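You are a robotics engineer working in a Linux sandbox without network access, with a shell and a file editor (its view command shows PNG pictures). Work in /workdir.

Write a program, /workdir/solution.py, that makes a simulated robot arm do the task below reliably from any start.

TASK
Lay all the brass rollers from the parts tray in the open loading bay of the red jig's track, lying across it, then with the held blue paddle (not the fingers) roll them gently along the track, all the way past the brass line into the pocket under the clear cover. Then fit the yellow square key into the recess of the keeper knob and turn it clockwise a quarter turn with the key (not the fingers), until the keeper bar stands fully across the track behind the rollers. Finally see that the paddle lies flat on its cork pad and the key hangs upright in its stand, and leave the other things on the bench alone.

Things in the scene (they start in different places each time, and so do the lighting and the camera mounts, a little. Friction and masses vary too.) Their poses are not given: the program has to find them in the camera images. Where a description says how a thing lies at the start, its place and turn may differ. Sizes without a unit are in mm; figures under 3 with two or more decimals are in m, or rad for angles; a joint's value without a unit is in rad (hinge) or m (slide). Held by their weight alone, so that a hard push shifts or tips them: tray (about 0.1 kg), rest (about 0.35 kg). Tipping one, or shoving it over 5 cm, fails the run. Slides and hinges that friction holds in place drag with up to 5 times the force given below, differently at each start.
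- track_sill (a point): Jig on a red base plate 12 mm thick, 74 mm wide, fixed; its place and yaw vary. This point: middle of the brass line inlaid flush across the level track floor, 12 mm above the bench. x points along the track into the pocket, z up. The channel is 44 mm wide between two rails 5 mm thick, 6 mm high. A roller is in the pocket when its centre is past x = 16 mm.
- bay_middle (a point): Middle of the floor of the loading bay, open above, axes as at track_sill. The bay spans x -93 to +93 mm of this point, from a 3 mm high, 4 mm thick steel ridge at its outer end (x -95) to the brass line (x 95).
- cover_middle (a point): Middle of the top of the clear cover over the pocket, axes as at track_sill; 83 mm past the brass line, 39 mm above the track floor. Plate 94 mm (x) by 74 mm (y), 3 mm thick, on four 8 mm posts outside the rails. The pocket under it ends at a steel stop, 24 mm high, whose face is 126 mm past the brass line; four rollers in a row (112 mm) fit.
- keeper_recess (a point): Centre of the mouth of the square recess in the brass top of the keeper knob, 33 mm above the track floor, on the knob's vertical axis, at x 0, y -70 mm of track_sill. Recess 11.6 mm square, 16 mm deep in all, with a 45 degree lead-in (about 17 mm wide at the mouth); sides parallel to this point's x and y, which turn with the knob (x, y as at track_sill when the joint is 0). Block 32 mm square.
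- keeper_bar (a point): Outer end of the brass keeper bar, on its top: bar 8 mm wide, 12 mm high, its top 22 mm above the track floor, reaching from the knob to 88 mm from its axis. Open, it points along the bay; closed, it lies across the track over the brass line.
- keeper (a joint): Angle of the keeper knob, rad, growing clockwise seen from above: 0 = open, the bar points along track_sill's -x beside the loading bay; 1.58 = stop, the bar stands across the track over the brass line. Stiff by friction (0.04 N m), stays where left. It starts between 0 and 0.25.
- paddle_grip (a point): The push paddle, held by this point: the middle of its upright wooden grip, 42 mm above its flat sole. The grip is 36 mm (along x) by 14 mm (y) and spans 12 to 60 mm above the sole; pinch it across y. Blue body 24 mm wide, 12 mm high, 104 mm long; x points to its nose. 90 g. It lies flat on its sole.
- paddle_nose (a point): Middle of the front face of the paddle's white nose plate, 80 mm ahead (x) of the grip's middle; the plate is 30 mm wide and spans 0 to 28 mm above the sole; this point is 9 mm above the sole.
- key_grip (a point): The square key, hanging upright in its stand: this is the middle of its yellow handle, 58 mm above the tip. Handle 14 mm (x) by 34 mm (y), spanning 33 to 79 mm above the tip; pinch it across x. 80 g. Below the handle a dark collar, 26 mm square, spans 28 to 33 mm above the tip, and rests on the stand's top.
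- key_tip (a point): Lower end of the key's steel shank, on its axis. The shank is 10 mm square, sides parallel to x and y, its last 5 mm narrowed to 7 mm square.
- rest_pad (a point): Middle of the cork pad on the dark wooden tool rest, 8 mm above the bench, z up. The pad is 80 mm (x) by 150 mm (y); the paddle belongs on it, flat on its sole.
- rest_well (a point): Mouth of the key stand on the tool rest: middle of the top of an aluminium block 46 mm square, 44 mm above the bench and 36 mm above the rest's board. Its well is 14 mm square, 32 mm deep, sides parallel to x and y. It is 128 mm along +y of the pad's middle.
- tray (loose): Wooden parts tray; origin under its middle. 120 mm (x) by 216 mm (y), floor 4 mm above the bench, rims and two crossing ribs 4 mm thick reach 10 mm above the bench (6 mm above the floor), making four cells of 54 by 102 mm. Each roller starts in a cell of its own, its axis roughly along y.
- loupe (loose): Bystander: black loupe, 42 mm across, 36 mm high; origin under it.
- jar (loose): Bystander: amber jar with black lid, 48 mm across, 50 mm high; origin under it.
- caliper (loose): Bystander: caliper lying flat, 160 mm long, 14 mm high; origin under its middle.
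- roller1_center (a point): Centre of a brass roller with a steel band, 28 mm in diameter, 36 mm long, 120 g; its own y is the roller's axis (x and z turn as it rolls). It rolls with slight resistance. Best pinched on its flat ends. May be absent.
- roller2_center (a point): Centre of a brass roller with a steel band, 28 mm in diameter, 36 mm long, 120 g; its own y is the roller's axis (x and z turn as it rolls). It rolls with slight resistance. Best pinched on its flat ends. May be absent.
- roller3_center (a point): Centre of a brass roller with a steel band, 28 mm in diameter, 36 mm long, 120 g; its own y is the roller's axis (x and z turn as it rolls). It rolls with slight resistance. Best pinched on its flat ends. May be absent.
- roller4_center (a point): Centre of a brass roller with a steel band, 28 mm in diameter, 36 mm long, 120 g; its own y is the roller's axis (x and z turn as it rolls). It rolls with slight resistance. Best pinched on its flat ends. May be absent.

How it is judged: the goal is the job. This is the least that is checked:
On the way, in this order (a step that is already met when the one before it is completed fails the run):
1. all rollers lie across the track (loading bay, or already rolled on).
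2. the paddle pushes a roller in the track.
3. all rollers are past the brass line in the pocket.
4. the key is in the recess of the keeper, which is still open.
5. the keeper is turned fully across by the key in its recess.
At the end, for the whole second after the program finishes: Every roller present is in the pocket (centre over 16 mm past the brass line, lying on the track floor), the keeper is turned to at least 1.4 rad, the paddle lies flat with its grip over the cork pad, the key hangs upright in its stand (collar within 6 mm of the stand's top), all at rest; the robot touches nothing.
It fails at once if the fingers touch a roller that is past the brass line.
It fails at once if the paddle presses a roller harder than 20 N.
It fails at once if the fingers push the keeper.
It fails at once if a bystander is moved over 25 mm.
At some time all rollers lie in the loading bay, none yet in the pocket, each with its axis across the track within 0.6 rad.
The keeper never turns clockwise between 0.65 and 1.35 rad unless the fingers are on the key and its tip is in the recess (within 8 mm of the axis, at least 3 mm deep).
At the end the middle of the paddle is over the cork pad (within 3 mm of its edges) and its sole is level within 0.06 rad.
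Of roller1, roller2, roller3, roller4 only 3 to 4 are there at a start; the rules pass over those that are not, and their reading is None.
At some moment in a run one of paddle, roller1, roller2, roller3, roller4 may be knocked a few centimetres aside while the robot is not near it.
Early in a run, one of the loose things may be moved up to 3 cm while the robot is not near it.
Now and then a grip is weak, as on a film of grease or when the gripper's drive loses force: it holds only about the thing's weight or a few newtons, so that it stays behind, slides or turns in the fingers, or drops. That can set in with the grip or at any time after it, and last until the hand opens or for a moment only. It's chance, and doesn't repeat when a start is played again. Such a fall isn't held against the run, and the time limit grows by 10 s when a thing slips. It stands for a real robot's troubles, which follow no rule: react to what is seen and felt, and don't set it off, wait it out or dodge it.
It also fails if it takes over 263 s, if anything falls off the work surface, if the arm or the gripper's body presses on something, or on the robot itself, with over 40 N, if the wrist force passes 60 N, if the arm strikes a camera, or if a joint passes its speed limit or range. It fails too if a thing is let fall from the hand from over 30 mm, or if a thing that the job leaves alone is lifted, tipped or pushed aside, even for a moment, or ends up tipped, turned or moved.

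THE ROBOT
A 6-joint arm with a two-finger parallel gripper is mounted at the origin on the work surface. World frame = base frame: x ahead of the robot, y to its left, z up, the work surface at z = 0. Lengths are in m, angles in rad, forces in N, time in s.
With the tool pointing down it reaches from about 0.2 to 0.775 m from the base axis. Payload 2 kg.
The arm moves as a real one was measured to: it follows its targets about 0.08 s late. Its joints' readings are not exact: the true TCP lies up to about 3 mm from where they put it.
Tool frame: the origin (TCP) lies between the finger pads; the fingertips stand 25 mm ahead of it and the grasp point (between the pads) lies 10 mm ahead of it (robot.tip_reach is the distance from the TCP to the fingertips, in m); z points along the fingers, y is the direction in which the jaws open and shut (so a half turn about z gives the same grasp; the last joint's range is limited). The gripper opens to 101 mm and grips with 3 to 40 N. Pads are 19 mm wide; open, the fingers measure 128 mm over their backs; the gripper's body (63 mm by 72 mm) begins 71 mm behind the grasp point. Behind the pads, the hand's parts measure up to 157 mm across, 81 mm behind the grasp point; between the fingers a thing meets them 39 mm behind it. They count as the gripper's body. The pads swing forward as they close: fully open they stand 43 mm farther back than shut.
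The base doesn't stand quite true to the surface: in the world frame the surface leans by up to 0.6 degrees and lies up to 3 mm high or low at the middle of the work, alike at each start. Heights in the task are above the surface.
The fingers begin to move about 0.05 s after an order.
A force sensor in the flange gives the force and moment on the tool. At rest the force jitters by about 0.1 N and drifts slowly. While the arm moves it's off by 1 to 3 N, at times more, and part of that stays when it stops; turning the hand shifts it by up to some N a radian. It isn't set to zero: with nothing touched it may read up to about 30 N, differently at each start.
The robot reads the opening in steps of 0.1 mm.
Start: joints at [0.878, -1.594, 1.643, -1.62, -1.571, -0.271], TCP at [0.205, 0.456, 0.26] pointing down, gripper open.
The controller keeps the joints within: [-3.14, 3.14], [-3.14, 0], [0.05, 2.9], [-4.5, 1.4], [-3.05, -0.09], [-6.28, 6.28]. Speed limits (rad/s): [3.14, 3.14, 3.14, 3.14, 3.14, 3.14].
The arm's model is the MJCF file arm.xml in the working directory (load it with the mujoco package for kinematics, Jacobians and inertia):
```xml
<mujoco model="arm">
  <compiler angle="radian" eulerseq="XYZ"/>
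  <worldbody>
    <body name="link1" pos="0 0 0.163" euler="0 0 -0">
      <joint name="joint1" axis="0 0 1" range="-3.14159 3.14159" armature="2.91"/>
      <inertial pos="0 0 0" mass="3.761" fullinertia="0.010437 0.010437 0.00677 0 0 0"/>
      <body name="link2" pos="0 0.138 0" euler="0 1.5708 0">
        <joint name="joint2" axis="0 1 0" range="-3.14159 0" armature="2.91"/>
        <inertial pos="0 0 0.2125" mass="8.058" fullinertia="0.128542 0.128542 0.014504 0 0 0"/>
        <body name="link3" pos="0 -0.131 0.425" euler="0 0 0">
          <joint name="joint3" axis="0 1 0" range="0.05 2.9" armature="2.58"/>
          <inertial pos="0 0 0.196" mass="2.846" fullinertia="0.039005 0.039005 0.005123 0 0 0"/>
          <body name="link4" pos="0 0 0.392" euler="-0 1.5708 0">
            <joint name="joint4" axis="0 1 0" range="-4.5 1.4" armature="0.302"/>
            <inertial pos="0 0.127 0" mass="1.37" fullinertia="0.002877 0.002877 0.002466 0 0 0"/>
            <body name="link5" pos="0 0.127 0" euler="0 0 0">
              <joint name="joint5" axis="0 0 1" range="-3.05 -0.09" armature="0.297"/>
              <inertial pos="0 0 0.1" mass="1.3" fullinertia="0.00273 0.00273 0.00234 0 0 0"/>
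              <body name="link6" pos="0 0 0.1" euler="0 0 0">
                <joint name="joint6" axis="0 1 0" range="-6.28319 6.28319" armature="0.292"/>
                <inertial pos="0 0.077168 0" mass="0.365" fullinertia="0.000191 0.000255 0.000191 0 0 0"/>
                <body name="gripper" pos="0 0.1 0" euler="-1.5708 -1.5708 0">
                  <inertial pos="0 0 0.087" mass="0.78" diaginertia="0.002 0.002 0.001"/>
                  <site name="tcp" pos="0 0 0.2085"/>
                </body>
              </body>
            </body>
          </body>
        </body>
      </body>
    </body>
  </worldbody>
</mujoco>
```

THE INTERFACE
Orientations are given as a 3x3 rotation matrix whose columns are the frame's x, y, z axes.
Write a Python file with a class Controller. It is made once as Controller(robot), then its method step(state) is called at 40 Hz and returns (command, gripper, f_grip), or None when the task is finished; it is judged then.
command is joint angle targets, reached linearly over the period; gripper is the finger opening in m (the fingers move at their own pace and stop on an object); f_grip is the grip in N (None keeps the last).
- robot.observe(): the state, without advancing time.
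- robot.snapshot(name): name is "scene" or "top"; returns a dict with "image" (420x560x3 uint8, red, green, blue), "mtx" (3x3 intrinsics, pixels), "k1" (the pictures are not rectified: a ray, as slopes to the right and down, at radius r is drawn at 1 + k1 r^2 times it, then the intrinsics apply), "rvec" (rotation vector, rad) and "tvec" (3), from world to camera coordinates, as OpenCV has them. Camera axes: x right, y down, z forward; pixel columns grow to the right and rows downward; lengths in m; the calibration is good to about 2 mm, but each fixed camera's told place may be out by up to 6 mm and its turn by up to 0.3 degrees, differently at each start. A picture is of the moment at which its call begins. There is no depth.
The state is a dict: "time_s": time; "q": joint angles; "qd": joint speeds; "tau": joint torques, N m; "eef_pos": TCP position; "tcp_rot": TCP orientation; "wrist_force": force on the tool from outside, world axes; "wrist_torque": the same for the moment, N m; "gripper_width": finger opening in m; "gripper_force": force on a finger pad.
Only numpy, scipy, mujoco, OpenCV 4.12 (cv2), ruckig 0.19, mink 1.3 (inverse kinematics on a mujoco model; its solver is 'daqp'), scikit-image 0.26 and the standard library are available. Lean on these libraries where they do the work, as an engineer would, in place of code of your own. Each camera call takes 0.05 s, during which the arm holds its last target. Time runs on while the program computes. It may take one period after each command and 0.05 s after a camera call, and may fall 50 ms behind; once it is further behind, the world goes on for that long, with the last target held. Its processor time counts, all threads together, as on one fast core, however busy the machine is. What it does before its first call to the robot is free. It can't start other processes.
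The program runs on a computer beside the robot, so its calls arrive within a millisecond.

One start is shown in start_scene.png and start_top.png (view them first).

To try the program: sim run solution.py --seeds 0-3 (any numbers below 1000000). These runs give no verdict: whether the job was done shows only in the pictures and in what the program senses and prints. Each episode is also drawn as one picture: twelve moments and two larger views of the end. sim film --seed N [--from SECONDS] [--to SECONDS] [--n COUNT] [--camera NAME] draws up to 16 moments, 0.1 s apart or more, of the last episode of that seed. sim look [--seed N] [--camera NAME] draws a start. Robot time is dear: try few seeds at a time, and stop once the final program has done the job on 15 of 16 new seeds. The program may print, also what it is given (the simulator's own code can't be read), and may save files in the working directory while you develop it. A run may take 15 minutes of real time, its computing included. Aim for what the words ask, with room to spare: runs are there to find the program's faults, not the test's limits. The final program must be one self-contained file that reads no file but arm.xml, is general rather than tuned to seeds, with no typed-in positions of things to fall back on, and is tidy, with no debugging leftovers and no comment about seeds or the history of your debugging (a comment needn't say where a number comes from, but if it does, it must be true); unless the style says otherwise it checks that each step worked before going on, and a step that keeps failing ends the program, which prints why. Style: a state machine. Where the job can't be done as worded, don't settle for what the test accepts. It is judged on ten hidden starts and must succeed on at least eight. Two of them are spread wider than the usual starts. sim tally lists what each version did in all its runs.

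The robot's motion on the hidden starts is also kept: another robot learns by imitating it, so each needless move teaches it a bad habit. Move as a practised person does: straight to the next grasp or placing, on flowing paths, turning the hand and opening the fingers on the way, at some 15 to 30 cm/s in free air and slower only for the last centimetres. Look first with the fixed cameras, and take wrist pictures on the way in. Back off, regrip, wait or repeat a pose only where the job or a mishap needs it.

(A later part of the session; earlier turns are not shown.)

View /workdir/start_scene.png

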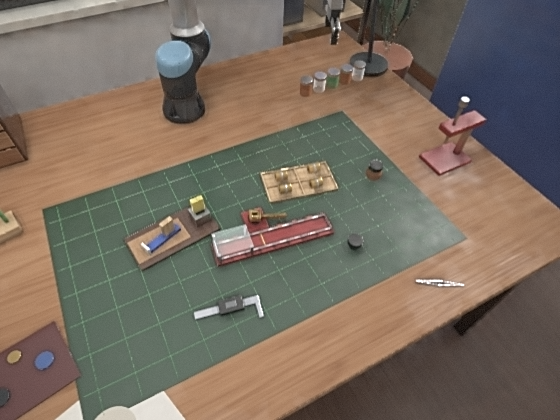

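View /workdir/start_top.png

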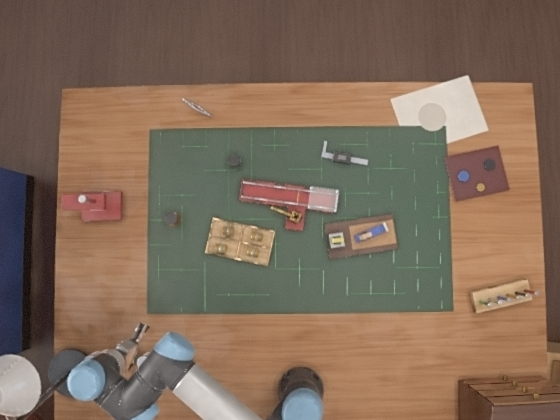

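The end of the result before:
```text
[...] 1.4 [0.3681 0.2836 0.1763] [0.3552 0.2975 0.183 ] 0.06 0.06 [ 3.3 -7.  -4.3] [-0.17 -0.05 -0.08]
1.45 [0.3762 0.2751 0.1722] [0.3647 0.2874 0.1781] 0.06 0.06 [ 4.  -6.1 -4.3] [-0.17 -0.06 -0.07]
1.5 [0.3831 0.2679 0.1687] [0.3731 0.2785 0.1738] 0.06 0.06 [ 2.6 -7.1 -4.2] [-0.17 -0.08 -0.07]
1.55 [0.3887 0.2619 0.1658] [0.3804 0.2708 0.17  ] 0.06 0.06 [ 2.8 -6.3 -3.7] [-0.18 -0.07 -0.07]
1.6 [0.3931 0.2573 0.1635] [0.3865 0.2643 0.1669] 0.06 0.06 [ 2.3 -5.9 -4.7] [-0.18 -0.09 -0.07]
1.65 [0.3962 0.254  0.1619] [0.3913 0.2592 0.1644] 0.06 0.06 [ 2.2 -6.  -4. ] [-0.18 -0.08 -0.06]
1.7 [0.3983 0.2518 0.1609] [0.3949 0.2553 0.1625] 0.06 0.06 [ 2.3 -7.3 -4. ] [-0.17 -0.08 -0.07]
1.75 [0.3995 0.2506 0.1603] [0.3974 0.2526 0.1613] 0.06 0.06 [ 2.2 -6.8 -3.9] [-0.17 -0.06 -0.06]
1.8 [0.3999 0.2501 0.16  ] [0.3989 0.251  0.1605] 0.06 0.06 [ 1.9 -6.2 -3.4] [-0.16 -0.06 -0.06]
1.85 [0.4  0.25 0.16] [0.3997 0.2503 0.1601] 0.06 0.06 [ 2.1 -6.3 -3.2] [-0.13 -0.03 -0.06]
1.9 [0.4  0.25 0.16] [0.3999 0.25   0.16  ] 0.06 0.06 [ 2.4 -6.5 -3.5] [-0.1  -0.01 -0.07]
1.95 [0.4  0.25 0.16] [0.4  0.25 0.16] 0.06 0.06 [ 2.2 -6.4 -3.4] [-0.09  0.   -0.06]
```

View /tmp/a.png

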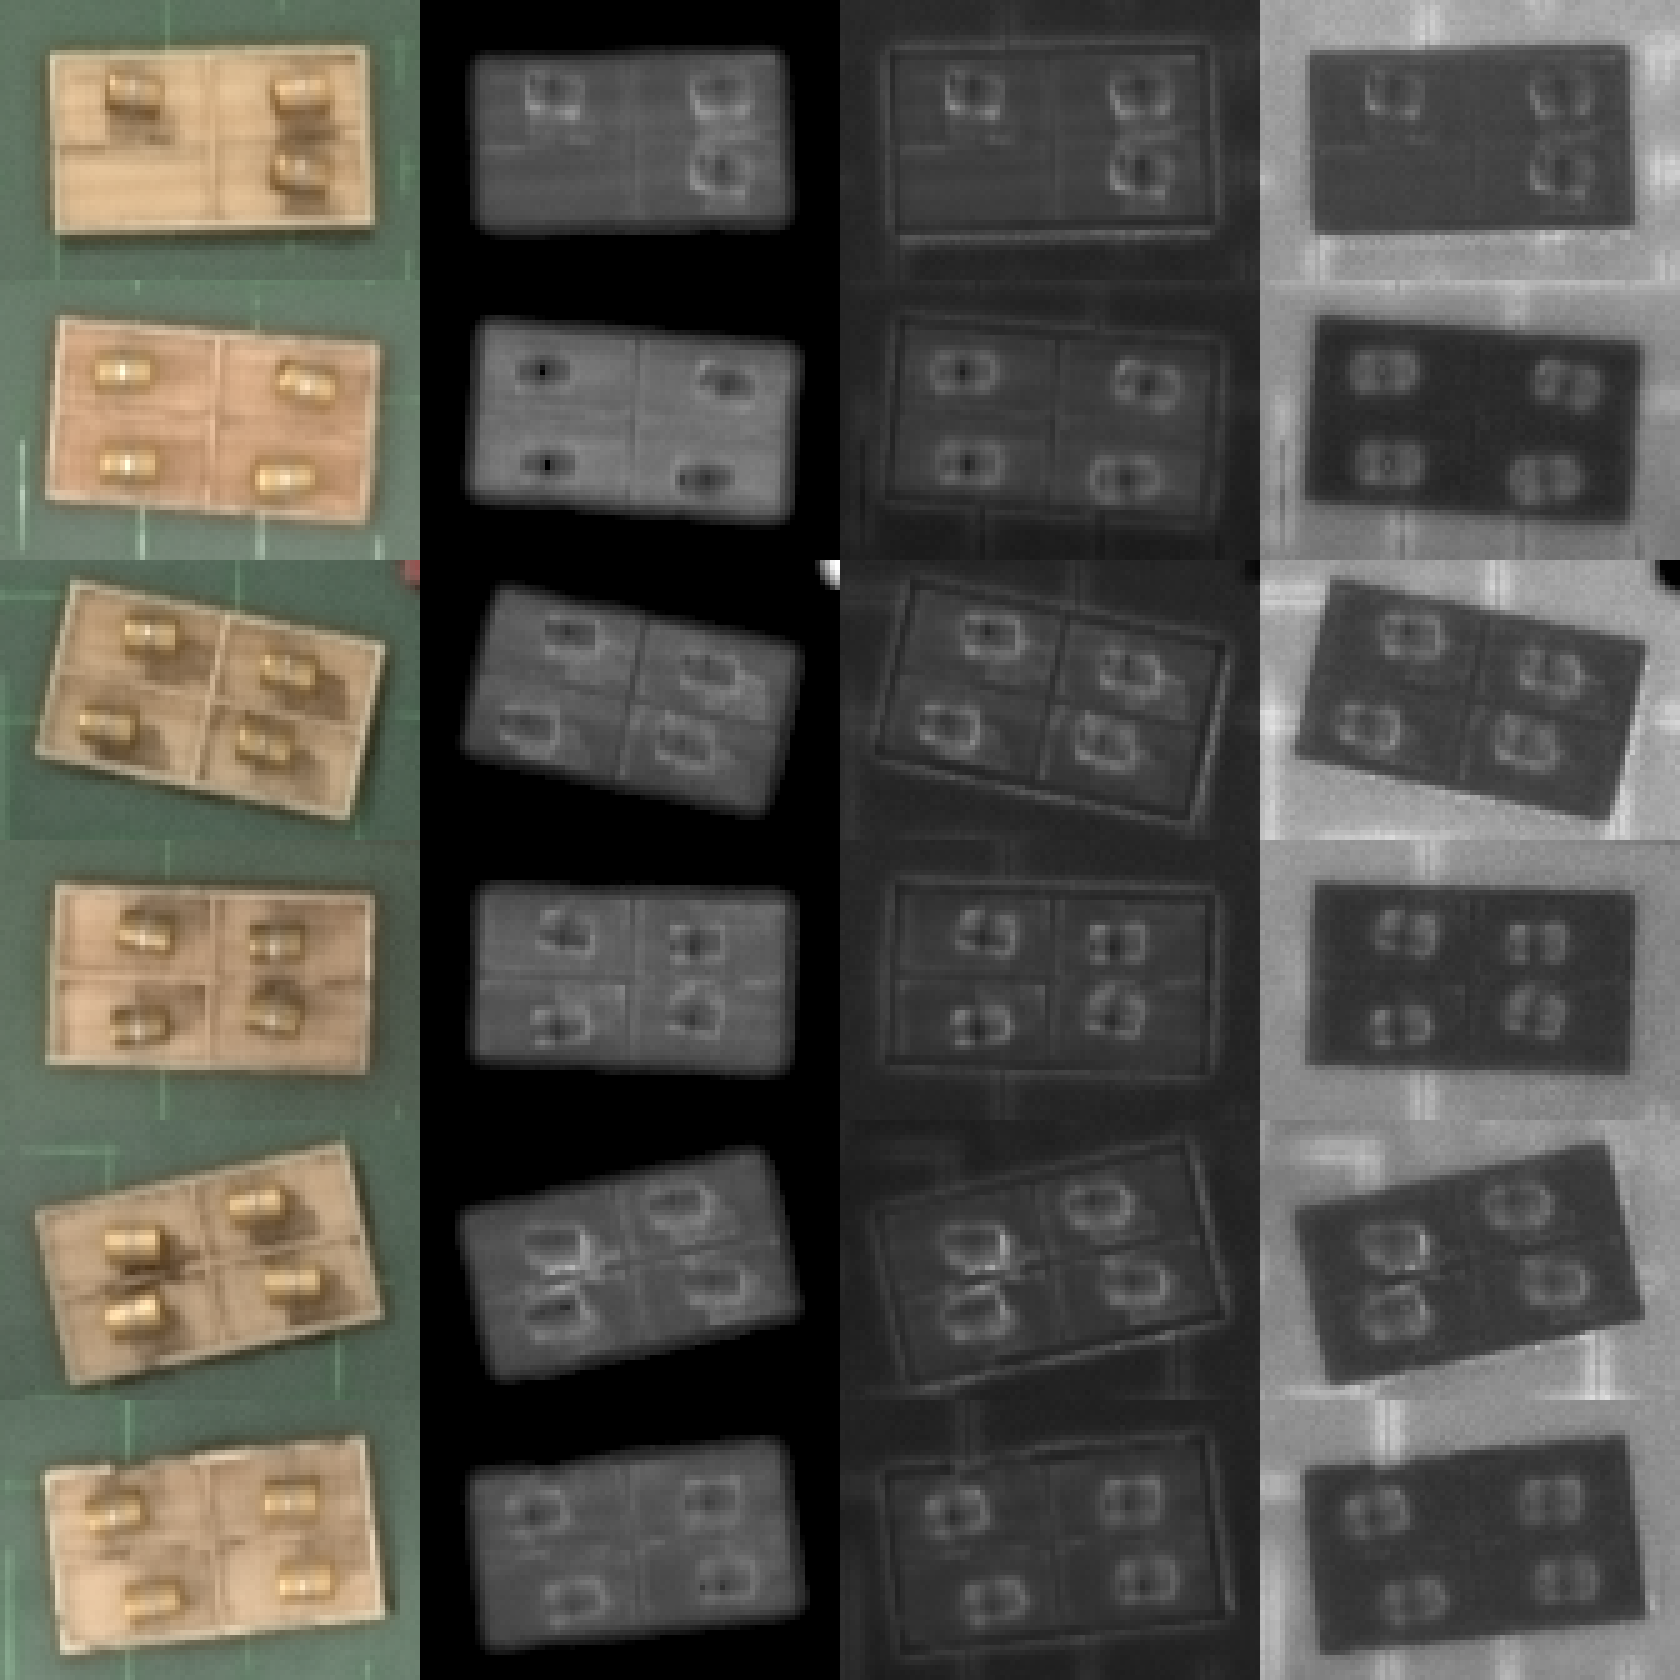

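```bash
cd /workdir; cat > dev/v3.py <<'E'
import pickle,glob,cv2,numpy as np
D=[pickle.load(open(f,'rb')) for f in sorted(glob.glob('data/cap_*'))]
def feat(im):
    y=cv2.cvtColor(im,cv2.COLOR_RGB2YCrCb).astype(np.float32)-[0,128,128]
    Y=cv2.GaussianBlur(y[...,0],(0,0),1.3);c=cv2.GaussianBlur(y[...,1:],(0,0),.6)
    return Y,c[...,0],-c[...,1]
rows=[];
import sys
for i in [0,1,5,7,16,22]:
  r=[]
  for n,sl in (('top',np.s_[160:290,190:400]),('scene',np.s_[150:280,110:320])):
    im=D[i][n][0]['image'][sl]
    Y,u,v=feat(im)
    h=np.degrees(np.arctan2(v,u));s=np.hypot(u,v)/(Y+10)
    m=(Y>120)&(h>30)&(h<70)&(s>.12);h0=np.radians(np.median(h[m]));print(i,n,np.degrees(h0),np.median(s[m]))
    f=(v*np.cos(h0)-u*np.sin(h0))/(Y+10)
    f=np.minimum(f,(u*np.cos(h0)+v*np.sin(h0))/(Y+10)-.1)
    g=lambda x,lo,hi:cv2.cvtColor(np.clip((x-lo)/(hi-lo)*255,0,255).astype(np.uint8),cv2.COLOR_GRAY2BGR)
    r+=[im[...,::-1],g(f,-.02,.09)]
  rows.append(cv2.resize(np.hstack(r),None,fx=2.2,fy=2.2,interpolation=cv2.INTER_CUBIC))
cv2.imwrite('/tmp/a.png',np.vstack(rows))
E
python dev/v3.py
```

View /tmp/a.png

```text
0 top 52.27343273154438 0.1693998690061071
0 scene 41.383661179354824 0.19837616922925563
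1 top 46.74039147818756 0.18323689978090069
1 scene 46.1283740152764 0.16996491635446995
5 top 52.269376412704574 0.17009995010268117
5 scene 45.091808398935854 0.1775279982966934
7 top 49.79385200468515 0.16468113151887542
7 scene 43.95779653932839 0.1996852403052218
16 top 51.65567848876459 0.15929620927480062
16 scene 44.06855947827299 0.18469451705117834
22 top 50.485003728736594 0.16142983041299877
22 scene 41.00605958753048 0.19021275559164008
```

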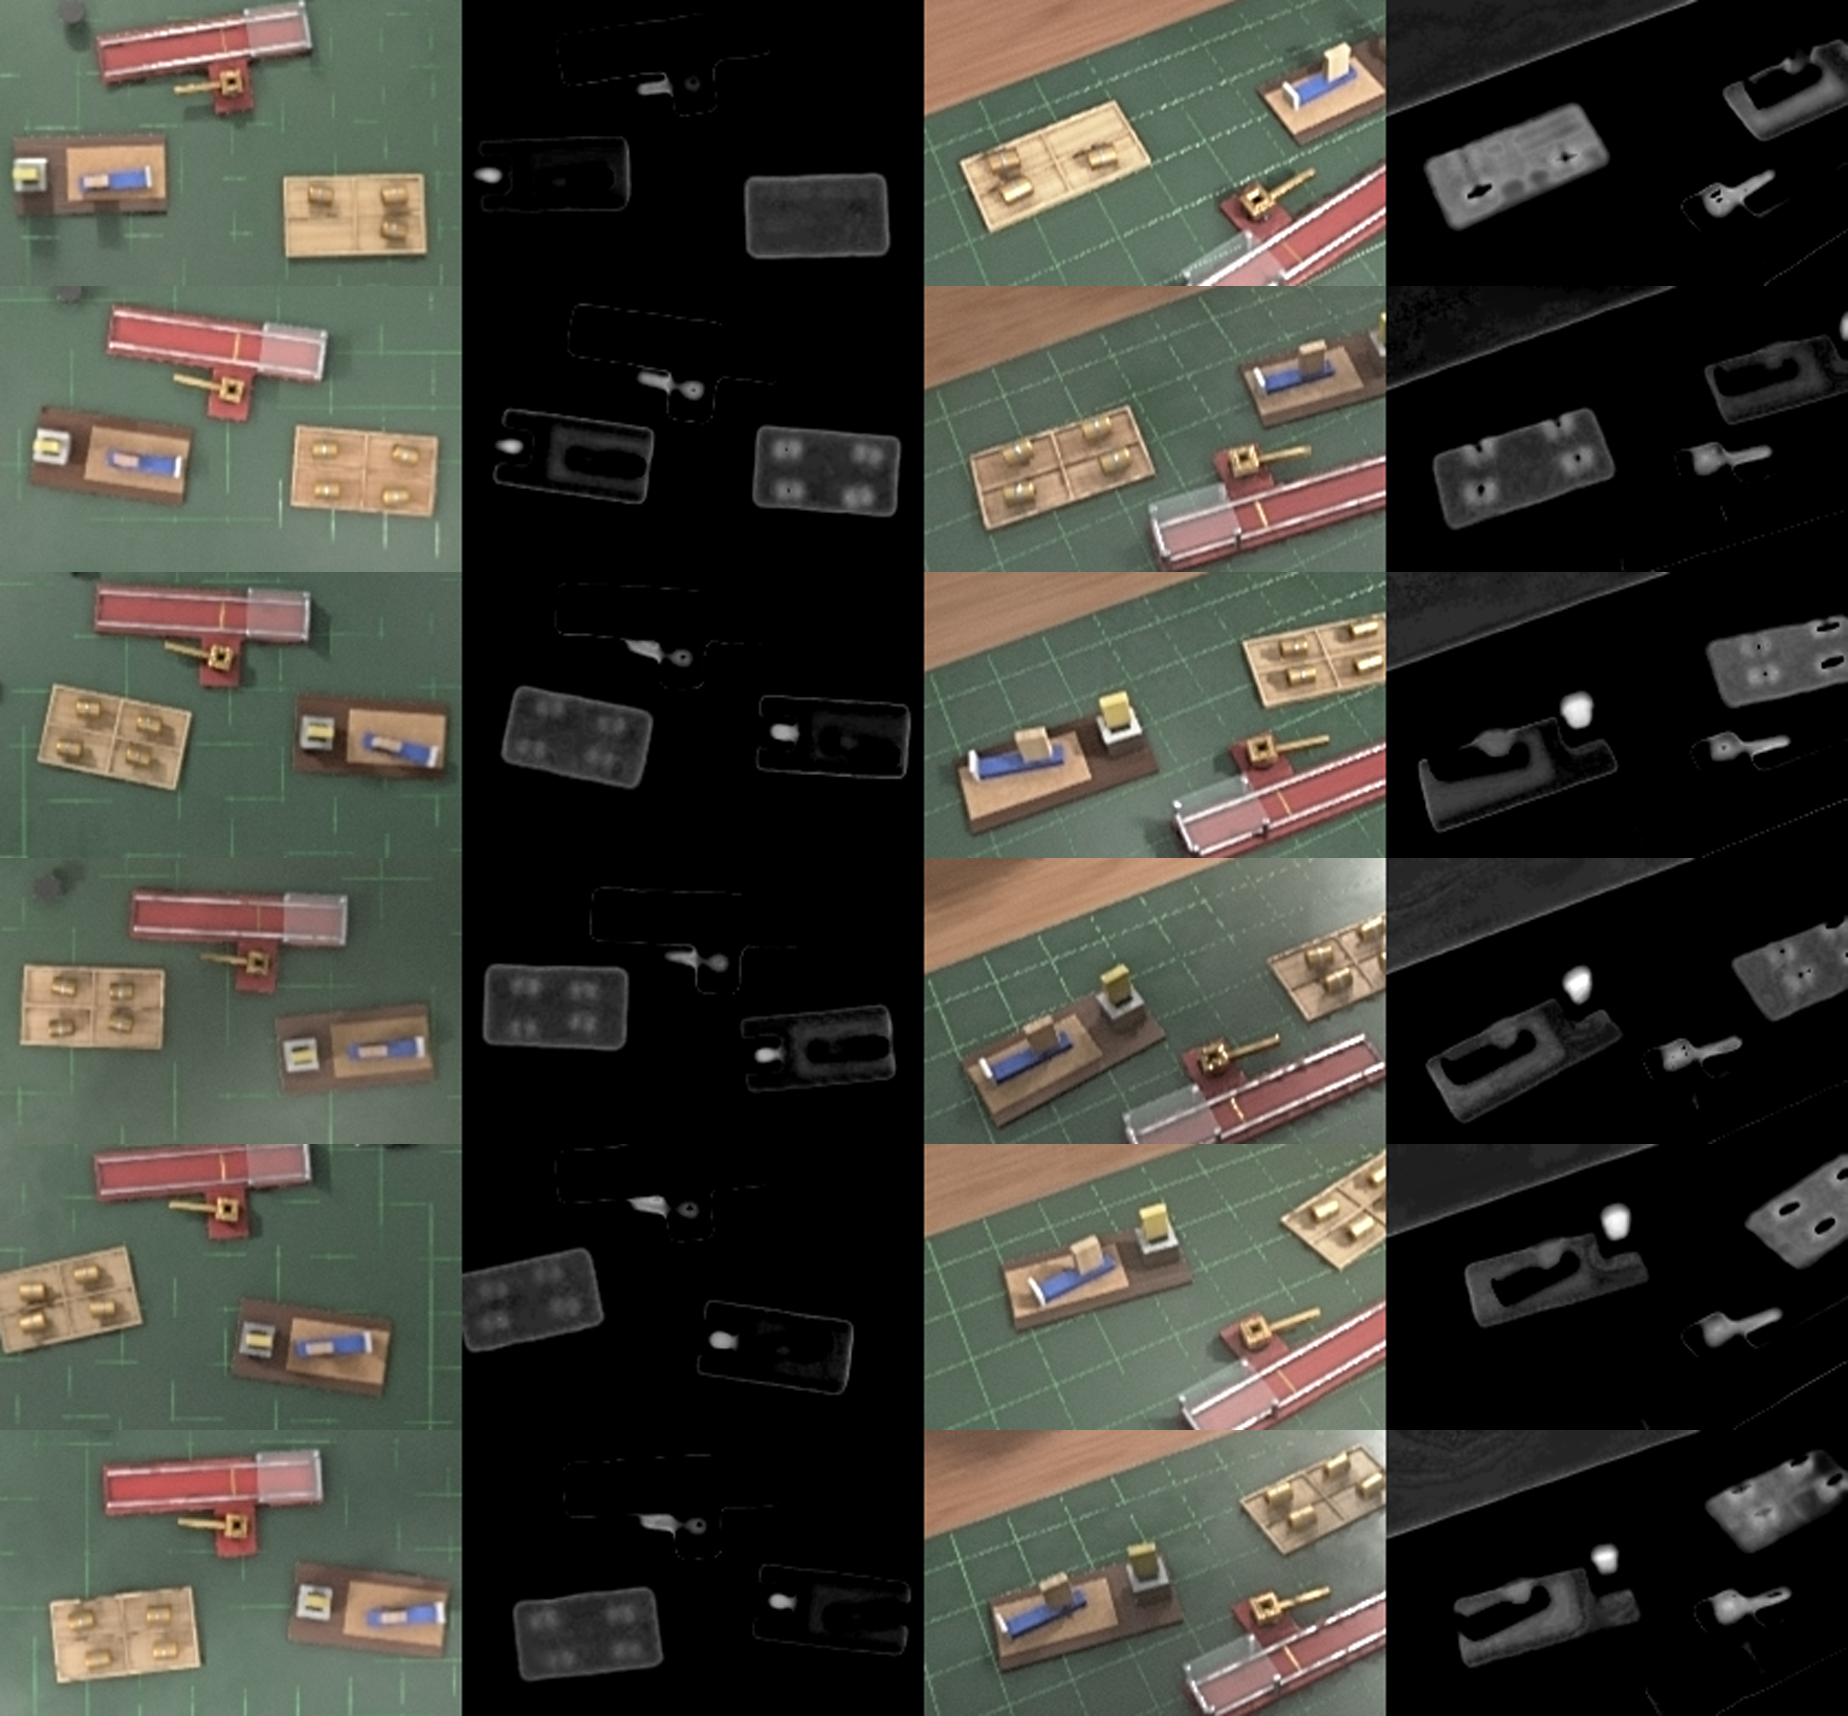

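```bash
cd /workdir; cat > dev/vis.py <<'E'
import cv2
import mujoco
import numpy as np
from scipy.spatial.transform import Rotation

cv2.setNumThreads(1)
MM = 1e-3


# ---------------------------------------------------------------- frames

def pose(x=0.0, y=0.0, z=0.0, yaw=0.0):
    c, s = np.cos(yaw), np.sin(yaw)
    return np.array([[c, -s, 0, x], [s, c, 0, y], [0, 0, 1, z], [0, 0, 0, 1.0]])


def rigid(rotvec=(0, 0, 0), shift=(0, 0, 0)):
    T = np.eye(4)
    T[:3, :3] = cv2.Rodrigues(np.array(rotvec, float))[0]
    T[:3, 3] = shift
    return T


def inverse(T):
    out = np.eye(4)
    out[:3, :3] = T[:3, :3].T
    out[:3, 3] = -T[:3, :3].T @ T[:3, 3]
    return out


def apply(T, points):
    return np.asarray(points, float) @ T[:3, :3].T + T[:3, 3]


def heading(T, axis=0):
    return np.arctan2(T[1, axis], T[0, axis])


def wrap(angle, period=2 * np.pi):
    return (angle + period / 2) % period - period / 2


def nudged(T, dx, dy, turn=0.0):
    """T shifted along the bench and turned about the vertical through its origin."""
    out = pose(yaw=turn) @ T
    out[:3, 3] = T[:3, 3] + (dx, dy, 0)
    return out


# The bench's lean and height in the robot's frame, measured by touching it with the fingertips.
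# Everything below works in the bench frame, whose z = 0 is the surface.
BENCH = rigid((-0.0035, 0.0079, 0), (0, 0, 0.0037))


def tip_reach(width):
    """How far the fingertips stand ahead of the TCP: the pads swing on 55 mm links."""
    return -0.0299 + np.sqrt(0.055 ** 2 - (min(width, 0.101) / 2 + 0.0033) ** 2)


# ---------------------------------------------------------------- shapes

RED, STEEL, BRASS, PINK = (175, 70, 72), (185, 180, 180), (170, 135, 70), (180, 145, 145)
WOOD, CORK, WALNUT, BLUE = (195, 155, 110), (180, 135, 100), (100, 72, 62), (80, 95, 180)
WHITE, YELLOW, DARK, GREY = (225, 222, 218), (205, 195, 90), (60, 58, 56), (170, 168, 165)
SKY, MAT = (140, 180, 205), (85, 110, 90)


def luma_chroma(rgb):
    rgb = np.asarray(rgb, np.float32)
    return rgb @ np.array([[0.299, 0.5, -0.169], [0.587, -0.419, -0.331], [0.114, -0.081, 0.5]], np.float32)


class Part:
    """A convex solid between two like rings of corners. Parts of a higher layer are drawn later."""

    def __init__(self, ring0, ring1, colour, layer):
        n = len(ring0)
        self.corners = np.vstack([ring0, ring1]) * MM
        self.faces = [np.arange(n), np.arange(n, 2 * n)]
        self.faces += [np.array([i, (i + 1) % n, n + (i + 1) % n, n + i]) for i in range(n)]
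        self.colour, self.layer = colour, layer


def box(x0, x1, y0, y1, z0, z1, colour, layer=0):
    ring = [(x0, y0), (x1, y0), (x1, y1), (x0, y1)]
    return Part([(x, y, z0) for x, y in ring], [(x, y, z1) for x, y in ring], colour, layer)


def cone(r0, r1, z0, z1, colour, layer=0, sides=14, axes=(0, 1, 2)):
    a = (np.arange(sides) + 0.5) * 2 * np.pi / sides
    grow = 2 / (1 + np.cos(np.pi / sides))
    rings = [np.c_[grow * r * np.cos(a), grow * r * np.sin(a), np.full(sides, z)][:, axes]
             for r, z in ((r0, z0), (r1, z1))]
    return Part(*rings, colour, layer)


class Shape:
    """A rigid set of parts."""

    def __init__(self, *parts):
        self.corners = np.vstack([p.corners for p in parts])
        first = np.cumsum([0] + [len(p.corners) for p in parts])
        self.faces = [f + i for p, i in zip(parts, first) for f in p.faces]
        self.owner = np.array([k for k, p in enumerate(parts) for _ in p.faces])
        self.centres = np.array([p.corners.mean(0) for p in parts])[self.owner]
        self.layers = np.array([p.layer for p in parts])[self.owner]
        self.colours = luma_chroma([p.colour for p in parts])[self.owner]
        self.middles = np.array([self.corners[f].mean(0) for f in self.faces])
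        normals = np.array([np.cross(*(self.corners[f[1:3]] - self.corners[f[0]])) for f in self.faces])
        self.normals = normals * np.sign((normals * (self.middles - self.centres)).sum(1))[:, None]


# ---------------------------------------------------------------- pictures

class Camera:
    """A fixed camera: its told pose, and a correction (turn, shift) found by looking at the hand."""

    def __init__(self, shot):
        self.told = rigid(shot["rvec"], shot["tvec"]) @ BENCH
        mtx = np.asarray(shot["mtx"])
        self.focal, self.centre, self.k1 = mtx.diagonal()[:2], mtx[:2, 2], shot["k1"]
        self.correct(np.zeros(6))

    def correct(self, correction):
        self.T = rigid(correction[:3], correction[3:]) @ self.told
        self.place = inverse(self.T)[:3, 3]

    def project(self, points):
        p = apply(self.T, points)
        slope = p[..., :2] / p[..., 2:]
        return slope * (1 + self.k1 * (slope ** 2).sum(-1, keepdims=True)) * self.focal + self.centre


FINE = 4  # subpixels per pixel in drawings


def draw(camera, items, window):
    """Draws (shape, pose) items into a window of the picture, each face with its own number."""
    x0, y0, x1, y1 = window
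    canvas = np.zeros(((y1 - y0) * FINE, (x1 - x0) * FINE), np.uint8)
    polygons, number = [], 1
    for shape, T in items:
        eye = (camera.place - T[:3, 3]) @ T[:3, :3]
        uv = (camera.project(apply(T, shape.corners)) - (x0 - 0.5, y0 - 0.5)) * FINE - 0.5
        uv = np.rint(uv * 16).astype(np.int32)
        facing = np.flatnonzero(((eye - shape.middles) * shape.normals).sum(1) > 0)
        order = shape.layers[facing] - np.linalg.norm(shape.centres[facing] - eye, axis=1)
        polygons += [(o, number + i, uv[shape.faces[i]]) for o, i in zip(order.tolist(), facing.tolist())]
        number += len(shape.faces)
    polygons.sort(key=lambda p: p[0])
    for _, label, polygon in polygons:
        cv2.fillConvexPoly(canvas, polygon, label, cv2.LINE_8, 4)
    return canvas


def blur(image, sigma):
    return cv2.GaussianBlur(image, (0, 0), sigma, borderType=cv2.BORDER_REPLICATE).reshape(image.shape)


class View:
    """One picture as luma and chroma, with a mask of the pixels that the arm leaves free."""

    def __init__(self, camera, image):
        self.camera = camera
        self.image = luma_chroma(image)
        self.image[..., 0] = blur(self.image[..., 0], 0.7)
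        self.free = np.ones(image.shape[:2], np.uint8)


CHANNELS = ((slice(0, 1), 0.85, 1.0), (slice(1, 3), 1.4, 2.5))  # channels, their blur in pixels, weight


class Comparison:
    """Compares a drawing of a model with one picture. The lighting is unknown, so the colour of each face is
    fitted, and the background is filled in from around the outline."""

    def __init__(self, view, items, soften, mask=None):
        self.camera, self.soften = view.camera, soften
        uv = np.vstack([self.camera.project(apply(T, s.corners)) for s, T in items])
        size = view.free.shape[::-1]
        margin = 7 + 2 * soften
        low = np.clip(uv.min(0) - margin, 0, np.subtract(size, 2)).astype(int)
        high = np.clip(uv.max(0) + margin, low + 2, size).astype(int)
        self.window = (*low, *high)
        crop = np.s_[low[1]:high[1], low[0]:high[0]]
        self.image = blur(view.image[crop], soften) if soften else view.image[crop]
        self.free = (view.free if mask is None else mask)[crop].astype(np.float32)
        self.nominal = np.vstack([np.zeros((1, 3), np.float32)] + [s.colours for s, _ in items])
        self.weight = np.ones_like(self.free)

    def match(self, items):
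        """Fits the colours for this pose of the model; returns the weighted residuals."""
        labels = draw(self.camera, items, self.window)
        h, w = self.free.shape
        present = np.flatnonzero(np.bincount(labels.ravel(), minlength=1) + (np.arange(labels.max() + 1) == 0))
        index = np.zeros(256, np.int64)
        index[present] = np.arange(len(present))
        pixel = (np.arange(h * FINE) // FINE * w)[:, None] + np.arange(w * FINE) // FINE
        cover = np.bincount((pixel * len(present) + index[labels]).ravel(), minlength=h * w * len(present))
        cover = cover.reshape(h, w, -1).astype(np.float32) / FINE ** 2
        inside = 1 - cover[..., 0]
        self.seen = float((inside * self.free).sum() / max(inside.sum(), 1))
        near = (blur(inside, 1.3 + self.soften) > 0.03) & (self.free > 0)
        self.used = np.flatnonzero(near)
        self.table = np.zeros((256, 4), np.float32)
        self.table[0, 3] = 1
        self.background = np.zeros((h, w, 3), np.float32)
        self.solvers, residuals, plain = [], [], []
        weight = self.weight.ravel()[self.used, None]
        for channels, sigma, gain in CHANNELS:
            soft = blur(cover, np.hypot(sigma, self.soften))
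            outside = np.maximum(soft[..., :1], 0) ** 16 * self.free[..., None] + 1e-9
            sample = np.dstack([self.image[..., channels] * outside, outside])
            spread = blur(sample, 1.5 + self.soften) + 0.02 * blur(sample, 5)
            self.background[..., channels] = spread[..., :-1] / spread[..., -1:]
            target = self.image[..., channels] - soft[..., :1] * self.background[..., channels]
            A = soft.reshape(h * w, -1)[self.used, 1:] * weight
            b = target.reshape(h * w, -1)[self.used] * weight
            ridge = 0.01 * gain ** 2
            solver = np.linalg.inv(A.T @ A + ridge * np.eye(A.shape[1], dtype=np.float32))
            colours = solver @ (A.T @ b + ridge * self.nominal[present[1:], channels])
            self.table[present[1:], channels] = colours
            self.solvers.append((A, solver))
            residuals.append((b - A @ colours) * gain)
            plain.append((self.image - self.background)[..., channels].reshape(h * w, -1)[self.used] * gain)
        self.area = cover.sum((0, 1))[1:], present[1:]
        residuals = np.hstack(residuals)
        error = ((residuals / weight) ** 2).sum(1)
        self.error, self.contrast = float(error.sum()), float((np.hstack(plain) ** 2).sum())
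        self.weight_used = weight
        self.weight = np.ones_like(self.free)
        self.weight.ravel()[self.used] = (1 + error / 18 ** 2) ** -0.5
        return residuals.ravel()

    def paint(self, items):
        fine = cv2.LUT(cv2.merge([draw(self.camera, items, self.window)] * 4), self.table[None])
        return cv2.resize(fine, self.free.shape[::-1], interpolation=cv2.INTER_AREA)

    def slope(self, ahead, behind):
        """The change in the drawing between two poses, less what a change of colours would explain."""
        change, columns = (self.paint(ahead) - self.paint(behind)) / 2, []
        change = change[..., :3] + change[..., 3:] * self.background
        for (channels, sigma, gain), (A, solver) in zip(CHANNELS, self.solvers):
            d = blur(np.ascontiguousarray(change[..., channels]), np.hypot(sigma, self.soften))
            d = d.reshape(self.free.size, -1)[self.used] * self.weight_used
            columns.append((d - A @ (solver @ (A.T @ d))) * gain)
        return np.hstack(columns).ravel()


def fit(views, model, steps, schedule=(1.5, 1.5, 0, 0, 0), start=None):
    """Gauss-Newton fit of model(parameters) -> items to the views. steps: for each parameter, a change that
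    moves the drawing by about half a pixel. Returns the parameters and the last comparisons."""
    p = np.zeros(len(steps)) if start is None else np.array(start, float)
    deltas, level = np.diag(steps), None
    for soften in schedule:
        items = model(p)
        if soften != level:
            comparisons, level = [Comparison(v, items, soften) for v in views], soften
        probes = [(model(p + d), model(p - d)) for d in deltas]
        H, g = 30 * np.eye(len(p)), np.zeros(len(p))
        for c in comparisons:
            r = c.match(items)
            J = np.array([c.slope(*pair) for pair in probes])
            H += J @ J.T
            g += J @ r
        limit = 3 + 2 * soften
        p = p + np.clip(np.linalg.solve(H, g) * 1.3, -limit, limit) * steps
    return p, comparisons
E
cat > dev/util.py <<'E'
import pickle,glob,cv2,numpy as np,time,sys
sys.path.insert(0,'/workdir/dev')
np.set_printoptions(precision=2,suppress=True,linewidth=170)
def caps(): return [pickle.load(open(f,'rb')) for f in sorted(glob.glob('/workdir/data/cap_*'))]
def ortho(cam,img,T,xr,yr,z=0,res=.0005):
    X,Y=np.meshgrid(np.arange(*xr,res),np.arange(yr[1],yr[0],-res))
    P=np.dstack([X,Y,X*0+z])@T[:3,:3].T+T[:3,3]
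    uv=cam.project(P).astype(np.float32)
    return cv2.remap(img,uv,None,cv2.INTER_CUBIC)
def grid(ims,n,path):
    h=max(i.shape[0] for i in ims);w=max(i.shape[1] for i in ims)
    ims=[cv2.copyMakeBorder(np.clip(i,0,255).astype(np.uint8),0,h-i.shape[0]+2,0,w-i.shape[1]+2,0) for i in ims]
    while len(ims)%n: ims.append(ims[0]*0)
    cv2.imwrite(path,np.vstack([np.hstack(ims[i:i+n]) for i in range(0,len(ims),n)])[...,::-1])
def overlay(cam,img,items,k=5,m=8):
    from vis import draw,apply
    uv=np.vstack([cam.project(apply(T,s.corners)) for s,T in items]);lo=np.clip(uv.min(0)-m,0,(550,410)).astype(int);hi=np.clip(uv.max(0)+m,lo+4,(560,420)).astype(int)
    L=draw(cam,items,(*lo,*hi));im=cv2.resize(img[lo[1]:hi[1],lo[0]:hi[0]],None,fx=k,fy=k,interpolation=cv2.INTER_CUBIC)
    L=cv2.resize(L,im.shape[1::-1],interpolation=cv2.INTER_NEAREST_EXACT)
    e=(L!=np.roll(L,1,0))|(L!=np.roll(L,1,1));im[e]=im[e]*.5+np.array([0,127,127]);return im
E
cat > dev/t1.py <<'E'
from util import *; from vis import *
def jig(p=np.zeros(8)):
    a,b,c,d,e,f=np.array([-196,136,-28,28,-115,0])+p[:6]
    return Shape(box(a,b,-37,37,-12,0,RED),box(c,d,e,-37,-12,0,RED,-1),box(-2,2,-22,22,-1,0,BRASS,1),box(-192,-188,-22,22,0,3,STEEL,2),
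      box(-192,36,22,27,0,6,STEEL,3),box(-192,36,-27,-22,0,6,STEEL,3),box(36,130,-37,37,36,39,PINK,5))
KEEP=Shape(box(-88,-16,-4,4,10,22,BRASS,6),box(-16,16,-16,16,10,33,BRASS,7),box(-6.5,6.5,-6.5,6.5,32,33,DARK,8))
def rest(p=np.zeros(8)):
    a,b,c=np.array([60,-85,165])+p[:3]
    return Shape(box(-a,a,b,c,-8,-1,WALNUT),box(-40,40,-75,75,-1,0,CORK,1),box(-23,23,105,151,0,36,GREY,2))
TRAY=Shape(box(-60,60,-108,108,0,10,WOOD),box(-56,56,-104,104,9,10,WOOD,1))
def finder(shape_items,res=.006,n=36):
    class O:
        place=np.array([0,0,1e3])
        def project(s,P): return P[...,:2]/res+r
    out=[]
    r=int(max(np.linalg.norm(apply(T,s.corners)[:,:2],axis=1).max() for s,T in shape_items)/res)+3
    lut=np.vstack([luma_chroma([MAT])]+[s.colours for s,_ in shape_items])
    for yaw in np.arange(n)*2*np.pi/n:
        L=draw(O(),[(s,pose(yaw=yaw)@T) for s,T in shape_items],(0,0,2*r+1,2*r+1))
        t=cv2.resize(lut[L],(2*r+1,2*r+1),interpolation=cv2.INTER_AREA)*np.float32([1,2.5,2.5])
        m=cv2.dilate(cv2.resize((L>0).astype(np.float32),(2*r+1,2*r+1),interpolation=cv2.INTER_AREA),np.ones((5,5)))>0
        t=(t-t[m].mean(0))*m[...,None]
        out.append((yaw,t/np.linalg.norm(t),m))
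    return out
def find(v,F,z,res=.006):
    X,Y=np.meshgrid(np.arange(.1,1.,res),np.arange(-.65,.65,res))
    O=cv2.remap(v.image,v.camera.project(np.dstack([X,Y,X*0+z])).astype(np.float32),None,1)*np.float32([1,2.5,2.5])
    best=[]
    for yaw,t,m in F:
        s=cv2.matchTemplate(O,t,cv2.TM_CCORR_NORMED,mask=None) if 0 else cv2.matchTemplate(O,t,cv2.TM_CCORR)
        mf=m.astype(np.float32)
        e=cv2.matchTemplate((O**2).sum(2),mf,cv2.TM_CCORR)-sum(cv2.matchTemplate(O[...,i].copy(),mf,cv2.TM_CCORR)**2 for i in range(3))/mf.sum()
        s/=np.sqrt(e+mf.sum()*100)
        _,mx,_,l=cv2.minMaxLoc(s);r=len(t)//2
        best.append((mx,X[0,l[0]+r],Y[l[1]+r,0],yaw))
    b=max(best);return b[0],pose(b[1],b[2],z,b[3])
if __name__=='__main__':
    D=caps();J=jig();R=rest();kp=lambda a:pose(0,-.07,0,-a)
    M={'jig':([(J,np.eye(4)),(KEEP,kp(.12))],.012),'rest':([(R,np.eye(4))],.008),'tray':([(TRAY,np.eye(4))],0)}
    F={k:finder(v[0]) for k,v in M.items()}
    res=[];acc={k:[] for k in M}
    for d in D:
        vs={n:View(Camera(d[n][0]),d[n][0]['image']) for n in ('top','scene')};o={}
        for k,(it,z) in M.items():
            t=time.time();s,T=find(vs['top'],F[k],z);t1=time.time()
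            p,c=fit([vs['top']],lambda p:[(sh,nudged(T,*p)@U) for sh,U in it],[.0015,.0015,.012],(3,3,1.5,1.5,0,0,0))
            T=nudged(T,*p);o[k]=T
            print(k,round(s,2),T[:2,3],round(heading(T),2),round(t1-t,2),round(time.time()-t1,2),end=' | ')
            acc[k].append(ortho(vs['top'].camera,d['top'][0]['image'],T,*{'jig':((-.22,.16),(-.14,.06)),'rest':((-.1,.1),(-.11,.19)),'tray':((-.1,.1),(-.13,.13))}[k]))
        print();res.append(o)
    pickle.dump(res,open('data/init.pkl','wb'))
    grid([np.mean(acc[k],0) for k in M],3,'/tmp/a.png')
E
export OMP_NUM_THREADS=1 OPENBLAS_NUM_THREADS=1; python dev/t1.py
```

View /tmp/a.png

```text
jig 0.73 [0.69 0.02] -1.44 0.16 0.06 | rest 0.61 [0.49 0.19] 0.01 0.16 0.03 | tray 0.82 [ 0.42 -0.17] -3.14 0.15 0.03 | 
jig 0.78 [ 0.67 -0.01] -1.72 0.16 0.06 | rest 0.65 [0.5  0.14] -0.15 0.16 0.04 | tray 0.84 [ 0.48 -0.21] -0.09 0.15 0.03 | 
jig 0.77 [ 0.65 -0.02] -1.7 0.16 0.06 | rest 0.65 [0.43 0.2 ] -0.11 0.16 0.04 | tray 0.87 [ 0.45 -0.17] -0.22 0.15 0.03 | 
jig 0.78 [ 0.68 -0.02] -1.55 0.16 0.05 | rest 0.65 [0.44 0.11] 0.02 0.16 0.03 | tray 0.83 [ 0.45 -0.16] -0.12 0.15 0.03 | 
jig 0.78 [0.68 0.05] -1.7 0.16 0.06 | rest 0.63 [0.43 0.1 ] -0.02 0.16 0.03 | tray 0.88 [ 0.54 -0.14] 3.14 0.15 0.03 | 
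jig 0.7 [0.68 0.01] -1.65 0.15 0.05 | rest 0.63 [ 0.49 -0.25] -0.07 0.16 0.03 | tray 0.8 [0.5  0.18] -0.22 0.15 0.03 | 
jig 0.71 [0.65 0.  ] -1.65 0.16 0.06 | rest 0.6 [0.43 0.21] -0.06 0.16 0.04 | tray 0.83 [ 0.5  -0.17] -3.06 0.15 0.03 | 
jig 0.74 [ 0.67 -0.05] -1.6 0.15 0.05 | rest 0.57 [ 0.47 -0.24] 0.09 0.15 0.04 | tray 0.78 [0.53 0.21] 3.13 0.14 0.03 | 
jig 0.7 [0.67 0.01] -1.49 0.15 0.05 | rest 0.63 [ 0.43 -0.24] -0.07 0.16 0.03 | tray 0.83 [0.49 0.13] -0.11 0.15 0.03 | 
jig 0.71 [0.69 0.  ] -1.5 0.16 0.06 | rest 0.69 [ 0.5  -0.28] -0.13 0.15 0.04 | tray 0.8 [0.53 0.21] -3.01 0.14 0.03 | 
jig 0.72 [ 0.68 -0.06] -1.68 0.15 0.06 | rest 0.63 [0.52 0.18] -0.05 0.15 0.03 | tray 0.82 [ 0.45 -0.13] -3.07 0.15 0.03 | 
jig 0.69 [0.69 0.05] -1.68 0.16 0.06 | rest 0.6 [ 0.54 -0.13] 3.05 0.16 0.04 | tray 0.79 [ 0.54 -0.17] -0.09 0.14 0.03 | 
jig 0.79 [ 0.67 -0.04] -1.71 0.15 0.06 | rest 0.6 [ 0.52 -0.26] 0.01 0.16 0.03 | tray 0.83 [0.51 0.2 ] -0.22 0.14 0.03 | 
jig 0.68 [0.66 0.07] -1.65 0.16 0.05 | rest 0.58 [ 0.49 -0.07] 3.0 0.15 0.04 | tray 0.83 [ 0.48 -0.11] -0.14 0.14 0.03 | 
jig 0.74 [0.64 0.01] -1.62 0.15 0.05 | rest 0.56 [ 0.43 -0.14] -3.06 0.15 0.03 | tray 0.79 [ 0.44 -0.19] -3.05 0.14 0.03 | 
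jig 0.77 [0.63 0.  ] -1.71 0.15 0.06 | rest 0.57 [ 0.43 -0.18] 0.1 0.15 0.03 | tray 0.81 [0.52 0.24] -3.12 0.14 0.03 | 
jig 0.72 [0.7  0.02] -1.47 0.15 0.05 | rest 0.59 [ 0.42 -0.17] -0.13 0.15 0.04 | tray 0.75 [0.49 0.25] -2.9 0.14 0.03 | 
jig 0.77 [ 0.7  -0.01] -1.62 0.15 0.05 | rest 0.66 [ 0.47 -0.22] 0.02 0.15 0.03 | tray 0.84 [0.46 0.21] -3.0 0.14 0.03 | 
jig 0.74 [0.69 0.05] -1.7 0.15 0.06 | rest 0.57 [0.48 0.17] 0.08 0.15 0.03 | tray 0.74 [0.48 0.22] -3.07 0.14 0.03 | 
jig 0.79 [ 0.66 -0.04] -1.57 0.15 0.05 | rest 0.61 [0.45 0.25] -2.81 0.15 0.04 | tray 0.84 [0.46 0.22] -2.82 0.14 0.03 | 
jig 0.72 [0.6  0.05] -1.7 0.15 0.06 | rest 0.64 [ 0.45 -0.16] -0.02 0.15 0.03 | tray 0.79 [0.5  0.25] -3.04 0.14 0.03 | 
jig 0.75 [0.7  0.03] -1.7 0.15 0.06 | rest 0.67 [ 0.5  -0.19] 0.05 0.15 0.03 | tray 0.82 [0.45 0.2 ] -0.16 0.14 0.03 | 
jig 0.74 [0.67 0.01] -1.53 0.15 0.05 | rest 0.61 [ 0.47 -0.23] -0.13 0.15 0.04 | tray 0.79 [0.44 0.18] -3.04 0.14 0.03 | 
jig 0.75 [0.69 0.  ] -1.7 0.15 0.06 | rest 0.59 [0.46 0.19] -0.05 0.15 0.03 | tray 0.83 [ 0.49 -0.19] 3.12 0.14 0.03 |
```

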